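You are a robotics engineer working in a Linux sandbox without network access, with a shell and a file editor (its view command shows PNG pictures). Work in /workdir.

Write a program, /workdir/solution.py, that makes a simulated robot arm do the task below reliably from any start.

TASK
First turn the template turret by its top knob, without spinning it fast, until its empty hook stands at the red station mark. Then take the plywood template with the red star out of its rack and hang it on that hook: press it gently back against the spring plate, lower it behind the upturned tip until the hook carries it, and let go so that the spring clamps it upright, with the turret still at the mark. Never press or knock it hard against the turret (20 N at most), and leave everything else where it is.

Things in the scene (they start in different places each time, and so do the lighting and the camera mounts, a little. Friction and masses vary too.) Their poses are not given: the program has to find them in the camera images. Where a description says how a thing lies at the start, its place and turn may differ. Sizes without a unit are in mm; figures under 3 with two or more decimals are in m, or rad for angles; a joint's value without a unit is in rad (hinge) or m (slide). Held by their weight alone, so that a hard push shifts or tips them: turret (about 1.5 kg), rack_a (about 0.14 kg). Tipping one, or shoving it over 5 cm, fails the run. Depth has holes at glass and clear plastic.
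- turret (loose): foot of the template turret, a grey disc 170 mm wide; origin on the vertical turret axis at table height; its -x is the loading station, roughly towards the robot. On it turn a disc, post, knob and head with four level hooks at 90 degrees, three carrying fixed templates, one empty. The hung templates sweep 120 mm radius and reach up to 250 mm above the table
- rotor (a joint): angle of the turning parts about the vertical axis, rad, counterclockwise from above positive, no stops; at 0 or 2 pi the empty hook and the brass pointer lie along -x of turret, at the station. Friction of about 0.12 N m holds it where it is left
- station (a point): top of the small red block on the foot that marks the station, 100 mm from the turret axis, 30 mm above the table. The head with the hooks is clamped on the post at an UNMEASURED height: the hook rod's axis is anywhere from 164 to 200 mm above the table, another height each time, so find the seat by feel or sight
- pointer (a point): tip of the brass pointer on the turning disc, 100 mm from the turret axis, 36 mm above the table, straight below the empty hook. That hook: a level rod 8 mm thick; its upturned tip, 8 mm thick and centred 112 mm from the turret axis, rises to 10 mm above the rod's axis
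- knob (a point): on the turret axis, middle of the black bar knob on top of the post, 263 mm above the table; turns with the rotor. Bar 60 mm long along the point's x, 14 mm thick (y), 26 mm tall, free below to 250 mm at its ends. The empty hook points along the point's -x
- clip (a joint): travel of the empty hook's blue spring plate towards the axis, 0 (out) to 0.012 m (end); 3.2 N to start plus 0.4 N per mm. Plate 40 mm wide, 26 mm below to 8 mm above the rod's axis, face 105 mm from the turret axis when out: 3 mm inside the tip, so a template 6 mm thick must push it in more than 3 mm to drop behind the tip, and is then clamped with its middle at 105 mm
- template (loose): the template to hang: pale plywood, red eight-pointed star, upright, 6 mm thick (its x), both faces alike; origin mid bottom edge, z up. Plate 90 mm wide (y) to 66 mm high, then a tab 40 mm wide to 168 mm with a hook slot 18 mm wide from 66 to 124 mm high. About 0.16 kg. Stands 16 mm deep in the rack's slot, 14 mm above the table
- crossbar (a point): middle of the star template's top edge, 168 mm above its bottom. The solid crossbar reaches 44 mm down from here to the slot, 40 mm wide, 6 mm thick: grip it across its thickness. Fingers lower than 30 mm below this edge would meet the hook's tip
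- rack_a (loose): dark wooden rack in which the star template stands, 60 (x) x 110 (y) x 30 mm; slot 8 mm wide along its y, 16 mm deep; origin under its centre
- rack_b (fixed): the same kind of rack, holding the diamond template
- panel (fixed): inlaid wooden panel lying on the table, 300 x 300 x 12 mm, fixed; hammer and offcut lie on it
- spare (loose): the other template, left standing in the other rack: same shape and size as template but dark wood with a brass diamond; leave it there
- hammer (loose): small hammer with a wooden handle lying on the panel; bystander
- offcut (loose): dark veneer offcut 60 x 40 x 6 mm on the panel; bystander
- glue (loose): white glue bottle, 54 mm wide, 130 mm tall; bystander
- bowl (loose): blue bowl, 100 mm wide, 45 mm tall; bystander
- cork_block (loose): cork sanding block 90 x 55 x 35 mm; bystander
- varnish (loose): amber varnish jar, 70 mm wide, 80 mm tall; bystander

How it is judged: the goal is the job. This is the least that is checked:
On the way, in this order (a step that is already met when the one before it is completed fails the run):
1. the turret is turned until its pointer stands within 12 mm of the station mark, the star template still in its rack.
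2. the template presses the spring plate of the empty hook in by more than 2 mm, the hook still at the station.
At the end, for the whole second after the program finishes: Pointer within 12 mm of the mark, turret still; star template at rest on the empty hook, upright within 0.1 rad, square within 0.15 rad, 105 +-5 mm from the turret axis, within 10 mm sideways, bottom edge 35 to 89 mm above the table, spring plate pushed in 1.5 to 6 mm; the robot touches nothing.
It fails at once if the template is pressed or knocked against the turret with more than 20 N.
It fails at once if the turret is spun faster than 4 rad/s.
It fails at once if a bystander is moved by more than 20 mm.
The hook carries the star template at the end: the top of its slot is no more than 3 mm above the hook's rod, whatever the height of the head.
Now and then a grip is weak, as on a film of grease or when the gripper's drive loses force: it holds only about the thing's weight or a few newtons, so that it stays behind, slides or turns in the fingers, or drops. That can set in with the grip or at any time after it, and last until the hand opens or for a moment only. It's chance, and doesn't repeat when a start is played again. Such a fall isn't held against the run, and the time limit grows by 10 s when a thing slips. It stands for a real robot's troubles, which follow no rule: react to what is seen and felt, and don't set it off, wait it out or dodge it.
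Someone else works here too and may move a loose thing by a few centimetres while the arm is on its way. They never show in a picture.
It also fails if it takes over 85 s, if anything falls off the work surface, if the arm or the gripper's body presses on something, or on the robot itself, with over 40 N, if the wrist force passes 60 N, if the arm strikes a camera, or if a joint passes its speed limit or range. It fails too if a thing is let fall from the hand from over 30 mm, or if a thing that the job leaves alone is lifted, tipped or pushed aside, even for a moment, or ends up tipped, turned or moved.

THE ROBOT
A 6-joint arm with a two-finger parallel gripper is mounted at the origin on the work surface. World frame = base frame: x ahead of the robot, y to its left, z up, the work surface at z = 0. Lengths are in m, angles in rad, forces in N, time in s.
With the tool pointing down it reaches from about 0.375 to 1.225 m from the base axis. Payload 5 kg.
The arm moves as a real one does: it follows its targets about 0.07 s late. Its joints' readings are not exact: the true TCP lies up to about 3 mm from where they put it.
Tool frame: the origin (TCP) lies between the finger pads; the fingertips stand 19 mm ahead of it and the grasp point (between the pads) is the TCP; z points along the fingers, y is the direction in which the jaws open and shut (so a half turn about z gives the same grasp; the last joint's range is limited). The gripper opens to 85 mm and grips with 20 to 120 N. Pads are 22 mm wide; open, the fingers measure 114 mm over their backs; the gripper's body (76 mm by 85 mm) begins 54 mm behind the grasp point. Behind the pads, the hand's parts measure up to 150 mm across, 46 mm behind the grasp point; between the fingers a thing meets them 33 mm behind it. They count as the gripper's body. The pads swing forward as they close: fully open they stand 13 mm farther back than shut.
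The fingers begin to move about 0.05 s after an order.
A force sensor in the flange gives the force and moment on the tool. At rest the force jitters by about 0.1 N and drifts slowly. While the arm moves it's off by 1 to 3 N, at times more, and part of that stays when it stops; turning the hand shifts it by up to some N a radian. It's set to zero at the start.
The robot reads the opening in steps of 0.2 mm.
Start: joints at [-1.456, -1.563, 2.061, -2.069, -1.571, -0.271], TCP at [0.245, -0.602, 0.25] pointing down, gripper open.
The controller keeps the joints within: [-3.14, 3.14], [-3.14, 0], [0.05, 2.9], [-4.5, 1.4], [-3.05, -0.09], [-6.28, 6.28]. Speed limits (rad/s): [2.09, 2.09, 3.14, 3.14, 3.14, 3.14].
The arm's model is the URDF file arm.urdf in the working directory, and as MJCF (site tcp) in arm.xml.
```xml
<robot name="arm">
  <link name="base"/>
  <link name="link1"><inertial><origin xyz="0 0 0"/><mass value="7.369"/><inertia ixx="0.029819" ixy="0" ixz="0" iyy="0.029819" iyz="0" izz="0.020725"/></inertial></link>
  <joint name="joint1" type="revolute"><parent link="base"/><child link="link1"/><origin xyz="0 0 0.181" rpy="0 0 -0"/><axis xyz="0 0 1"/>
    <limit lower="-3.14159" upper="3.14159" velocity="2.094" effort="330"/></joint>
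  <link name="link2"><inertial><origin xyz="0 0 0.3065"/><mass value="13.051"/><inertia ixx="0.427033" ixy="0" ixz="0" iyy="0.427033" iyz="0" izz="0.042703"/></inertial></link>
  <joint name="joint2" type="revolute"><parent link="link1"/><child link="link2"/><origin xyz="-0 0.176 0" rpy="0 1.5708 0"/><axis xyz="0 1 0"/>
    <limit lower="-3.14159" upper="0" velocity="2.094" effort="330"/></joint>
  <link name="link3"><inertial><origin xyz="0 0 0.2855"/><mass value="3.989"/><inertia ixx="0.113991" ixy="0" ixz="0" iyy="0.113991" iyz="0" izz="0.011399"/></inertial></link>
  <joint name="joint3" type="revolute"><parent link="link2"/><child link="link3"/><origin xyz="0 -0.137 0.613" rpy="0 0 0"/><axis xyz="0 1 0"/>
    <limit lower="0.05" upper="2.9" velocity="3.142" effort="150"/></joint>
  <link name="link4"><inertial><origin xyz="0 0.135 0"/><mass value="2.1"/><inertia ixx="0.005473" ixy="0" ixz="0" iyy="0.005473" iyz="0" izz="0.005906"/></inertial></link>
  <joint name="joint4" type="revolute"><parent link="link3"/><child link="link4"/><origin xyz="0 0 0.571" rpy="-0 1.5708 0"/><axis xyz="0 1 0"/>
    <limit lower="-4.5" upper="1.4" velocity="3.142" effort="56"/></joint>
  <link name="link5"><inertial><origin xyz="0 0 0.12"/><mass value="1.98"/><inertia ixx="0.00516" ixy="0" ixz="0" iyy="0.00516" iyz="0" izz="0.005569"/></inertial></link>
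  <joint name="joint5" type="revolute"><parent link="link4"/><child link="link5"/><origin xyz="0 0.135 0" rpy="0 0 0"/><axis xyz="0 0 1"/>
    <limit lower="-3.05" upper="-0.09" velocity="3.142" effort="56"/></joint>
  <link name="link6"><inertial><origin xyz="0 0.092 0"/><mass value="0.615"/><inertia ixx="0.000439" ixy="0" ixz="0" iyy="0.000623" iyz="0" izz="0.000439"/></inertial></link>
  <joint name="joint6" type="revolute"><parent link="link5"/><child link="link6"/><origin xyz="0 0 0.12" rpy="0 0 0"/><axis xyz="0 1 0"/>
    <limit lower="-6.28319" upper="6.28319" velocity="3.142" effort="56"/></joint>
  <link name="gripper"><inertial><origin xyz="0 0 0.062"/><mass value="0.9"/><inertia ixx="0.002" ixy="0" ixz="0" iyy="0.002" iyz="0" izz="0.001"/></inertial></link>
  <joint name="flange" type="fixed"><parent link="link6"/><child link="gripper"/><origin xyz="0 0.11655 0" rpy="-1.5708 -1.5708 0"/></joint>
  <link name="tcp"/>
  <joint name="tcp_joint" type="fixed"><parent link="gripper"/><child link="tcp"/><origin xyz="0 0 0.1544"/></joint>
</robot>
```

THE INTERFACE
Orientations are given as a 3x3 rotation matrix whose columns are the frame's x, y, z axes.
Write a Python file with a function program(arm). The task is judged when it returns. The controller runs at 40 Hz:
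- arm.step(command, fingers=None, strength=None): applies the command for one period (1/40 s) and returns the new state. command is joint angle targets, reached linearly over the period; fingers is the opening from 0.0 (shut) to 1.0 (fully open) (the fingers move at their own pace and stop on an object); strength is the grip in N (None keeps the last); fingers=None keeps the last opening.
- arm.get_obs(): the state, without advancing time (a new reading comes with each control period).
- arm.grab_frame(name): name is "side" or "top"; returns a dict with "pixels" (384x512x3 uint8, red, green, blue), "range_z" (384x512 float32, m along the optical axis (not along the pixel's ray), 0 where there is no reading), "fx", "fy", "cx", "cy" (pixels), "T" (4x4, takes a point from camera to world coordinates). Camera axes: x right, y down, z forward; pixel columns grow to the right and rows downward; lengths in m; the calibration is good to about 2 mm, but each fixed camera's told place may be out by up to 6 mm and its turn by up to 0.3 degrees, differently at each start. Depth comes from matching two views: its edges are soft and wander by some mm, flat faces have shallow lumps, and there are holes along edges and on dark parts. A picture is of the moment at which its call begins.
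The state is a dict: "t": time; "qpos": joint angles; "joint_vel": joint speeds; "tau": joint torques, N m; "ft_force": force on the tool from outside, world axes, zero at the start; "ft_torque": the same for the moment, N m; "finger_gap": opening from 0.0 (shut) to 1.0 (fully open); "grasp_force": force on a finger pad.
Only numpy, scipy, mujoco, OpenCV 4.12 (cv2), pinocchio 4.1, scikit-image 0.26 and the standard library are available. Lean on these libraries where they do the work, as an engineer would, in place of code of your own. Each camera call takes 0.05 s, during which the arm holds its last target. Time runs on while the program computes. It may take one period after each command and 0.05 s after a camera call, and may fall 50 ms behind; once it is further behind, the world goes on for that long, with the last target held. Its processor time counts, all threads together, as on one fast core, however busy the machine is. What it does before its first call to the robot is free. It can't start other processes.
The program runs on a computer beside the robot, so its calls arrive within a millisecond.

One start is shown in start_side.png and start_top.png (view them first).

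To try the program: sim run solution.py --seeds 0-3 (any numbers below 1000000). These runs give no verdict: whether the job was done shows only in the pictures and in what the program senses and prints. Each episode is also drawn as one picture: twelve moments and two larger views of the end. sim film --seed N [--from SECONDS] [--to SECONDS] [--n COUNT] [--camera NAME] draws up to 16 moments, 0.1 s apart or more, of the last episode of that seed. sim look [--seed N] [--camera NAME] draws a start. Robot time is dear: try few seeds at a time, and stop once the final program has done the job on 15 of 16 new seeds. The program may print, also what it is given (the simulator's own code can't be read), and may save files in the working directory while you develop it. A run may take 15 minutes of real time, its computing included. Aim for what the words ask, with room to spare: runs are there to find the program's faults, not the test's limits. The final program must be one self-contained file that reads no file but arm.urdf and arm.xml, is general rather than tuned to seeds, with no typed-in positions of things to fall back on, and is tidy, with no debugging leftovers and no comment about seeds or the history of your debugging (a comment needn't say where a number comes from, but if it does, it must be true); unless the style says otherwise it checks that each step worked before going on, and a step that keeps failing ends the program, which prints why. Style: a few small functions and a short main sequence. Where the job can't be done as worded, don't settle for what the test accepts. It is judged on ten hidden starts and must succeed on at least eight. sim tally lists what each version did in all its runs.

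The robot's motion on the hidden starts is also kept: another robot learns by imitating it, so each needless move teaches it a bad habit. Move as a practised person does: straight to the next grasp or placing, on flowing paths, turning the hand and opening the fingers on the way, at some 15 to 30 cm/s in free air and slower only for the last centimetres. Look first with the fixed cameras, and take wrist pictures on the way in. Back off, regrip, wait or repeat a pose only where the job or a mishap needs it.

View /workdir/start_side.png

View /workdir/start_top.png

```bash
cd /workdir; ls -la; cat arm.xml; sim --help; sim run --help; sim look --help; nproc
```

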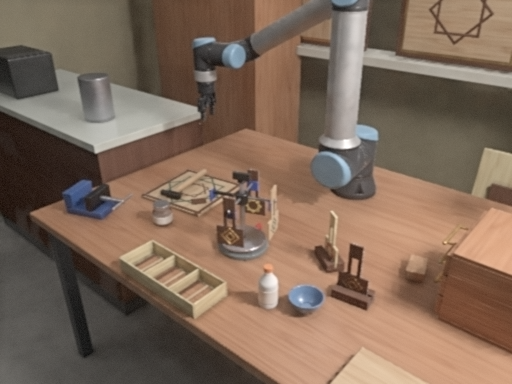

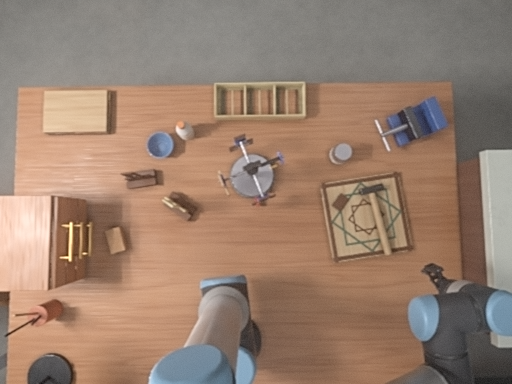

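```text
total 540
drwxr-xr-x  3 agent agent   4096 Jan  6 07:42 .
drwxr-xr-x 23 root  root    4096 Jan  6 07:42 ..
-rw-r--r--  1 agent agent   2861 Jan  1  1970 arm.urdf
-rw-r--r--  1 agent agent   1916 Jan  1  1970 arm.xml
drwxr-xr-x  2 agent agent   4096 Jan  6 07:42 pics
-rw-r--r--  1 agent agent 265725 Jan  1  1970 start_side.png
-rw-r--r--  1 agent agent 264791 Jan  1  1970 start_top.png
<mujoco model="arm">
  <compiler angle="radian" eulerseq="XYZ"/>
  <worldbody>
    <body name="link1" pos="0 0 0.181" euler="0 0 -0">
      <joint name="joint1" axis="0 0 1" range="-3.14159 3.14159" armature="7.38"/>
      <inertial pos="0 0 0" mass="7.369" fullinertia="0.029819 0.029819 0.020725 0 0 0"/>
      <body name="link2" pos="-0 0.176 0" euler="0 1.5708 0">
        <joint name="joint2" axis="0 1 0" range="-3.14159 0" armature="7.38"/>
        <inertial pos="0 0 0.3065" mass="13.051" fullinertia="0.427033 0.427033 0.042703 0 0 0"/>
        <body name="link3" pos="0 -0.137 0.613" euler="0 0 0">
          <joint name="joint3" axis="0 1 0" range="0.05 2.9" armature="2.77"/>
          <inertial pos="0 0 0.2855" mass="3.989" fullinertia="0.113991 0.113991 0.011399 0 0 0"/>
          <body name="link4" pos="0 0 0.571" euler="-0 1.5708 0">
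            <joint name="joint4" axis="0 1 0" range="-4.5 1.4" armature="0.847"/>
            <inertial pos="0 0.135 0" mass="2.1" fullinertia="0.005473 0.005473 0.005906 0 0 0"/>
            <body name="link5" pos="0 0.135 0" euler="0 0 0">
              <joint name="joint5" axis="0 0 1" range="-3.05 -0.09" armature="0.839"/>
              <inertial pos="0 0 0.12" mass="1.98" fullinertia="0.00516 0.00516 0.005569 0 0 0"/>
              <body name="link6" pos="0 0 0.12" euler="0 0 0">
                <joint name="joint6" axis="0 1 0" range="-6.28319 6.28319" armature="0.833"/>
                <inertial pos="0 0.092 0" mass="0.615" fullinertia="0.000439 0.000623 0.000439 0 0 0"/>
                <body name="gripper" pos="0 0.11655 0" euler="-1.5708 -1.5708 0">
                  <inertial pos="0 0 0.062" mass="0.9" diaginertia="0.002 0.002 0.001"/>
                  <site name="tcp" pos="0 0 0.1544"/>
                </body>
              </body>
            </body>
          </body>
        </body>
      </body>
    </body>
  </worldbody>
</mujoco>usage: sim [-h] {run,look,film,tally} ...

positional arguments:
  {run,look,film,tally}

options:
  -h, --help            show this help message and exit
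usage: sim run [-h] [--seeds SEEDS] [--film] program

positional arguments:
  program

options:
  -h, --help     show this help message and exit
  --seeds SEEDS
  --film
usage: sim look [-h] [--seed SEED] [--camera CAMERA]

options:
  -h, --help       show this help message and exit
  --seed SEED
  --camera CAMERA
4
```

```bash
cd /workdir; mkdir -p dev; cat > dev/cap.py <<'E'
import numpy as np, pickle, time, os
def program(arm):
    o=arm.get_obs()
    fr=[{n:arm.grab_frame(n) for n in("top","side")} for _ in range(3)]
    print(o); print({k:v for k,v in fr[0]['top'].items() if k not in('pixels','range_z')});print({k:v for k,v in fr[0]['side'].items() if k not in('pixels','range_z')})
    pickle.dump(fr,open(f"/workdir/dev/cap_{time.time():.3f}.pkl","wb"))
E
time sim run dev/cap.py --seeds 0-1; ls dev pics; sim tally
```

```text
seed 0: ran (1.6 s)
  peaks (forces smoothed over 0.04 s; joint_speed as a share of its limit): {'wrist_N': 0.03, 'joint_speed': 0.0}
  printed:
    {'t': 0.0, 'qpos': array([-1.45600126, -1.56330046,  2.06120228, -2.06879974, -1.57079984,
           -0.27100332]), 'joint_vel': array([ 0.00136489, -0.00073845, -0.00308176, -0.00033844, -0.00327192,
            0.00017391]), 'tau': array([ 1.86116083e-04, -4.21300068e+01, -4.15231309e+01, -4.11895154e+00,
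           -1.15622102e-03,  1.63230259e-03]), 'ft_force': array([0., 0., 0.]), 'ft_torque': array([-5.62276444e-05, -7.91140920e-04,  4.78569370e-04]), 'grasp_force': 0.0, 'finger_gap': 0.9990632318501169}
    {'fx': 343.5489550122528, 'fy': 343.5489550122528, 'cx': 250.91995922494104, 'cy': 192.6066309583559, 'T': array([[-0.00735111, -0.99680665,  0.07951387,  0.45339495],
           [-0.99997079,  0.00716157, -0.00266869, -0.06436642],
           [ 0.00209072, -0.07953117, -0.99683019,  1.28645787],
           [ 0.        ,  0.        ,  0.        ,  1.        ]])}
    {'fx': 463.93306569322834, 'fy': 463.93306569322834, 'cx': 256.91725242865, 'cy': 195.44088396994408, 'T': array([[-0.66406673,  0.32980671, -0.67100142,  1.58239281],
           [ 0.74744759,  0.31488934, -0.58495027,  0.83685135],
           [ 0.01837067, -0.8899844 , -0.45562076,  0.85507326],
           [ 0.        ,  0.        ,  0.        ,  1.        ]])}
seed 1: ran (1.6 s)
  peaks (forces smoothed over 0.04 s; joint_speed as a share of its limit): {'wrist_N': 0.03, 'joint_speed': 0.0}
  printed:
    {'t': 0.0, 'qpos': array([-1.45599972, -1.56329904,  2.06120013, -2.06880128, -1.57079941,
           -0.27099923]), 'joint_vel': array([-0.00041817,  0.00051848, -0.00270147,  0.00062737,  0.00168976,
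            0.00242372]), 'tau': array([ 1.16545820e-03, -4.21359289e+01, -4.15208957e+01, -4.11828086e+00,
            3.83428843e-03,  4.03142292e-03]), 'ft_force': array([0., 0., 0.]), 'ft_torque': array([0.00916977, 0.00611283, 0.00345527]), 'grasp_force': 0.0, 'finger_gap': 0.9990632318501169}
    {'fx': 343.5489550122528, 'fy': 343.5489550122528, 'cx': 250.91995922494104, 'cy': 192.6066309583559, 'T': array([[-2.01240952e-02, -9.95805362e-01,  8.92563769e-02,
             4.35888923e-01],
           [-9.99794281e-01,  2.02698507e-02,  7.26791097e-04,
            -5.37938731e-02],
           [-2.53295590e-03, -8.92233892e-02, -9.96008419e-01,
             1.30751727e+00],
           [ 0.00000000e+00,  0.00000000e+00,  0.00000000e+00,
             1.00000000e+00]])}
    {'fx': 463.93306569322834, 'fy': 463.93306569322834, 'cx': 256.91725242865, 'cy': 195.44088396994408, 'T': array([[-0.64709317,  0.36467274, -0.6695403 ,  1.58195951],
           [ 0.76211216,  0.28481033, -0.58143627,  0.85118025],
           [-0.02134196, -0.88650824, -0.46222035,  0.86949161],
           [ 0.        ,  0.        ,  0.        ,  1.        ]])}
2 run
dev:
cap.py
cap_1799221520.167.pkl
cap_1799221520.420.pkl

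pics:
version 1, dev/cap.py: 2 runs, on seeds 0-1; peak wrist force 0 N, highest fall 0 mm, largest shift of a thing to be left alone 0 mm
The program as it stands hasn't run.

real	0m6.114s
user	0m0.035s
sys	0m0.008s
```

```bash
cd /workdir; sim run dev/cap.py --seeds 2-11 >/dev/null; i=0; for f in $(ls dev/cap_*.pkl|sort); do mv $f dev/s$i.pkl; i=$((i+1)); done; ls dev
cat > dev/view.py <<'E'
import pickle,sys,cv2,numpy as np
def proj(f,p):
    c=np.linalg.inv(f['T'])@np.r_[p,1]; return np.array([f['fx']*c[0]/c[2]+f['cx'],f['fy']*c[1]/c[2]+f['cy']])
def cloud(f):
    z=f['range_z'];v,u=np.indices(z.shape)
    P=np.stack([(u-f['cx'])/f['fx']*z,(v-f['cy'])/f['fy']*z,z],-1)
    return P@f['T'][:3,:3].T+f['T'][:3,3]
if __name__=="__main__":
  for s in sys.argv[1:]:
    fr=pickle.load(open(f'dev/s{s}.pkl','rb'))[0]
    rows=[]
    for n in('top','side'):
        f=fr[n];u,v=proj(f,[.66,.08,.1]).astype(int)
        sl=np.s_[v-70:v+70,u-100:u+100]
        P=cloud(f);h=cv2.applyColorMap(np.clip(P[...,2]/.3*255+10,0,255).astype('u1'),cv2.COLORMAP_TURBO);h[f['range_z']==0]=0
        rows.append(np.hstack([cv2.resize(f['pixels'][sl][...,::-1],None,fx=5,fy=5,interpolation=cv2.INTER_CUBIC),cv2.resize(h[sl],None,fx=5,fy=5,interpolation=0)]))
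    cv2.imwrite(f'dev/v{s}.png',np.vstack(rows))
E
python dev/view.py 0 1 2 3
python - <<'E'
import pickle,cv2,numpy as np
for n in('top','side'):
    im=[pickle.load(open(f'/workdir/dev/s{s}.pkl','rb'))[0][n]['pixels'][...,::-1] for s in range(12)]
    cv2.imwrite(f'/workdir/dev/all_{n}.png',np.vstack([np.hstack(im[i*4:i*4+4]) for i in range(3)]))
E
```

View /workdir/dev/v0.png

View /workdir/dev/all_top.png

View /workdir/dev/all_side.png

```text
cap.py
s0.pkl
s1.pkl
s10.pkl
s11.pkl
s2.pkl
s3.pkl
s4.pkl
s5.pkl
s6.pkl
s7.pkl
s8.pkl
s9.pkl
```

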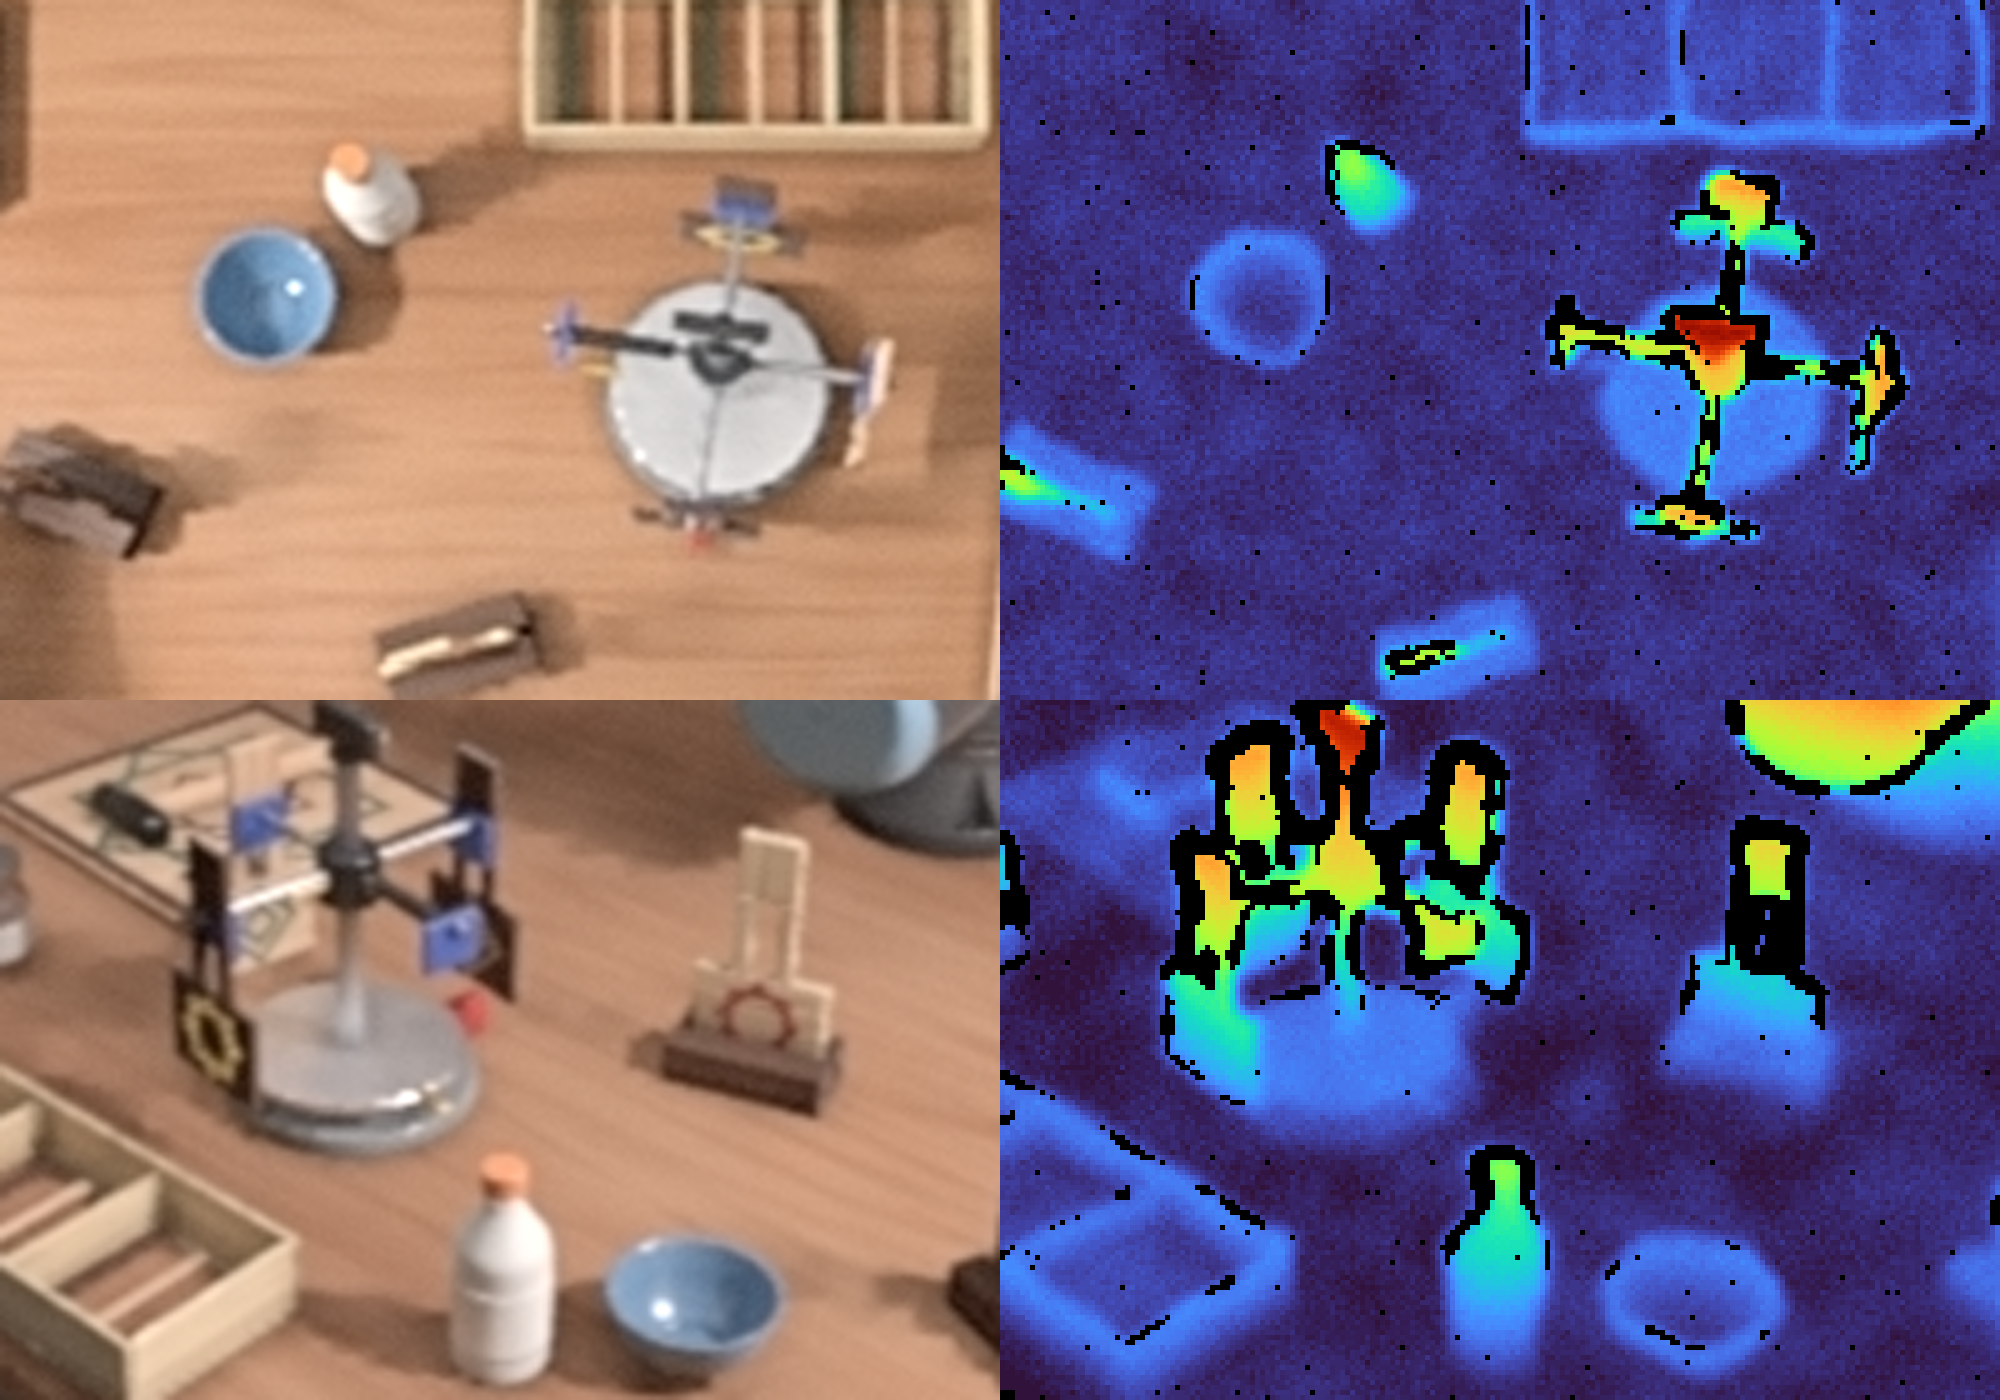

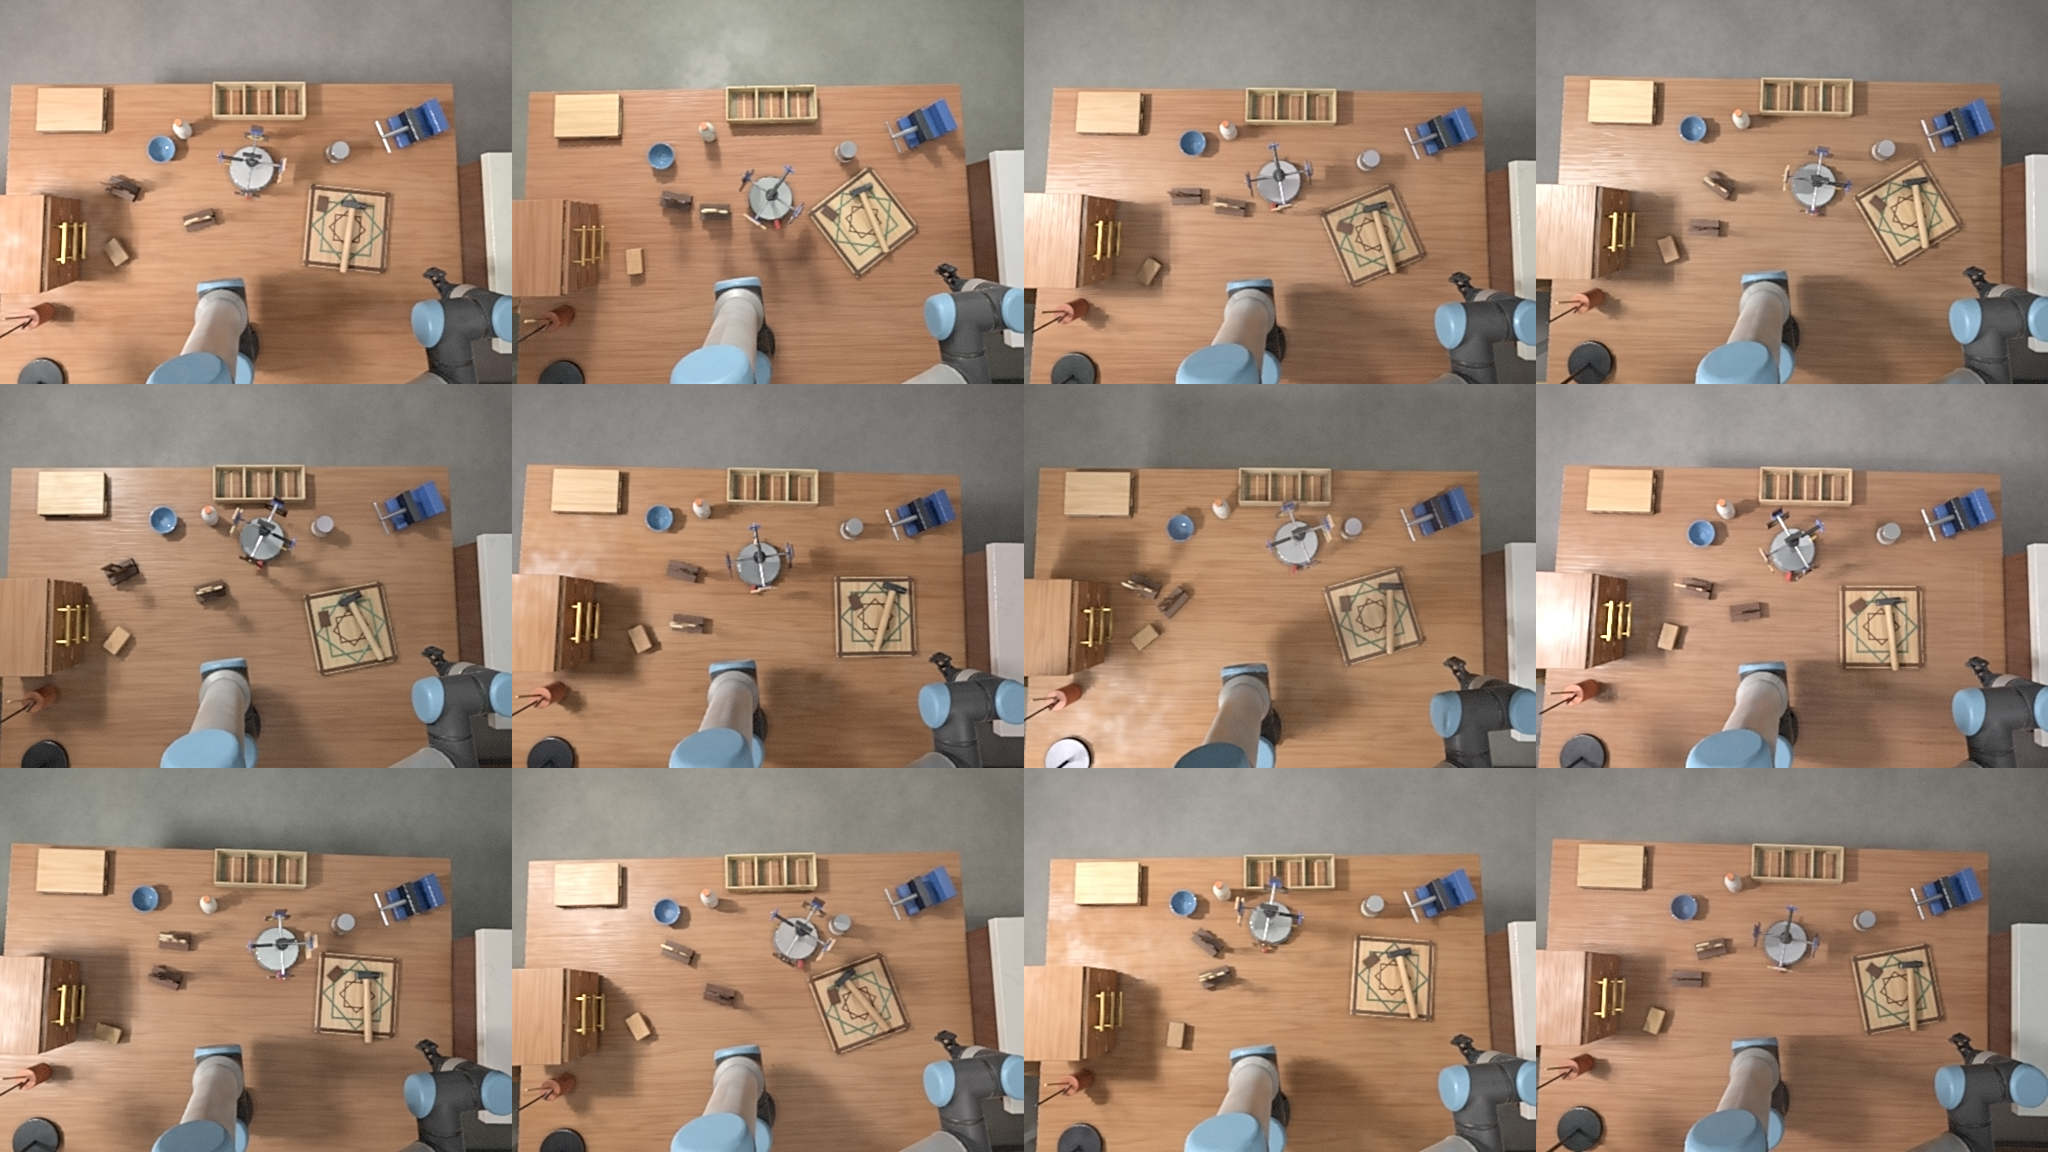

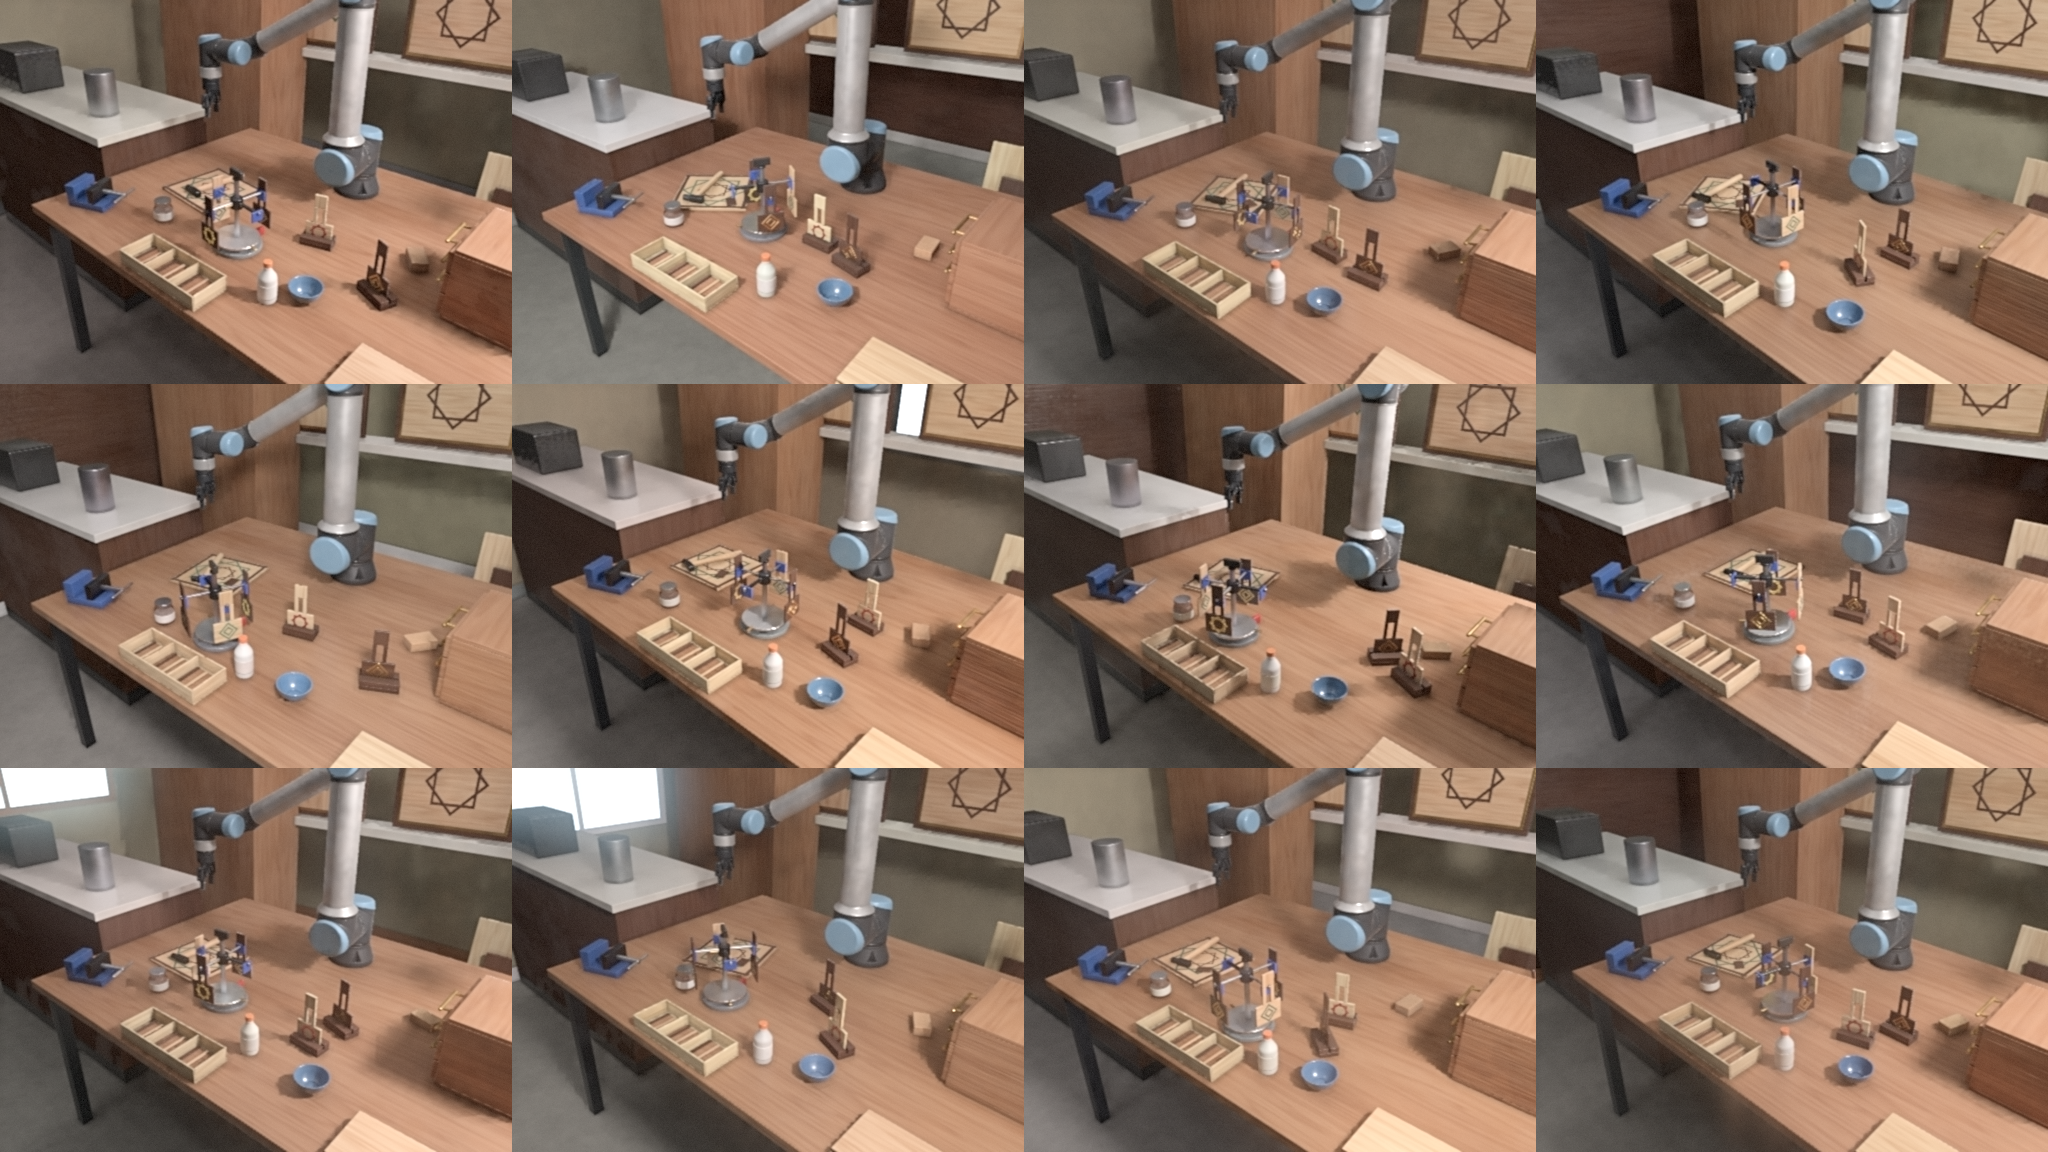

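```bash
cd /workdir; cat > dev/v2.py <<'E'
import sys;sys.path.insert(0,'dev')
from view import *
tiles={'top':[],'side':[]}
for s in range(12):
    frs=pickle.load(open(f'dev/s{s}.pkl','rb'));fr=frs[0]
    P=cloud(fr['top']);m=(fr['top']['range_z']>0)&(P[...,2]>.255)&(P[...,2]<.3)&(P[...,0]>.45)&(abs(P[...,1])<.35)
    c=np.median(P[m],0);print(s,c,m.sum(), np.abs(frs[0]['top']['pixels']*1.-frs[1]['top']['pixels']).mean(),np.median(np.abs(frs[0]['top']['range_z']*1.-frs[1]['top']['range_z'])))
    for n,r in(('top',42),('side',56)):
        f=fr[n];u,v=proj(f,[c[0],c[1],.13]).astype(int)
        im=np.mean([x[n]['pixels'] for x in frs],0).astype('u1')
        tiles[n].append(cv2.resize(im[v-r:v+r,u-r:u+r,::-1],(500,500),interpolation=cv2.INTER_CUBIC))
for n in tiles: cv2.imwrite(f'dev/t_{n}.png',np.vstack([np.hstack(tiles[n][i*4:i*4+4]) for i in range(3)]))
E
python dev/v2.py
```

View /workdir/dev/t_top.png

View /workdir/dev/t_side.png

```text
0 [ 0.64448111 -0.065177    0.26892884] 60 2.02134026421441 0.0031824112
1 [ 0.52739916 -0.07917929  0.26313555] 42 2.064943101671007 0.0033178926
2 [ 0.59790534 -0.06196461  0.26789525] 49 2.102198282877604 0.0033581257
3 [ 0.56310201 -0.13650174  0.27004533] 71 2.163448757595486 0.0032662153
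4 [ 0.68004654 -0.10651216  0.2687228 ] 64 2.304655287000868 0.0032215118
5 [ 0.60039056 -0.04951347  0.27036965] 65 2.3220113118489585 0.0032321215
6 [ 0.68079409 -0.14405469  0.26929111] 69 2.2772945827907987 0.0032287836
7 [ 0.64624535 -0.06094147  0.27205552] 71 2.054539998372396 0.00319767
8 [ 0.59346242 -0.16920115  0.27029457] 88 2.2580379909939237 0.003252983
9 [ 0.64278028 -0.18259601  0.26793058] 56 2.0733456081814237 0.0033048391
10 [ 0.70225141 -0.02734812  0.26404448] 46 2.0295172797309027 0.0033783913
11 [ 0.59044784 -0.06237964  0.26689121] 56 2.298945109049479 0.0032311082
```

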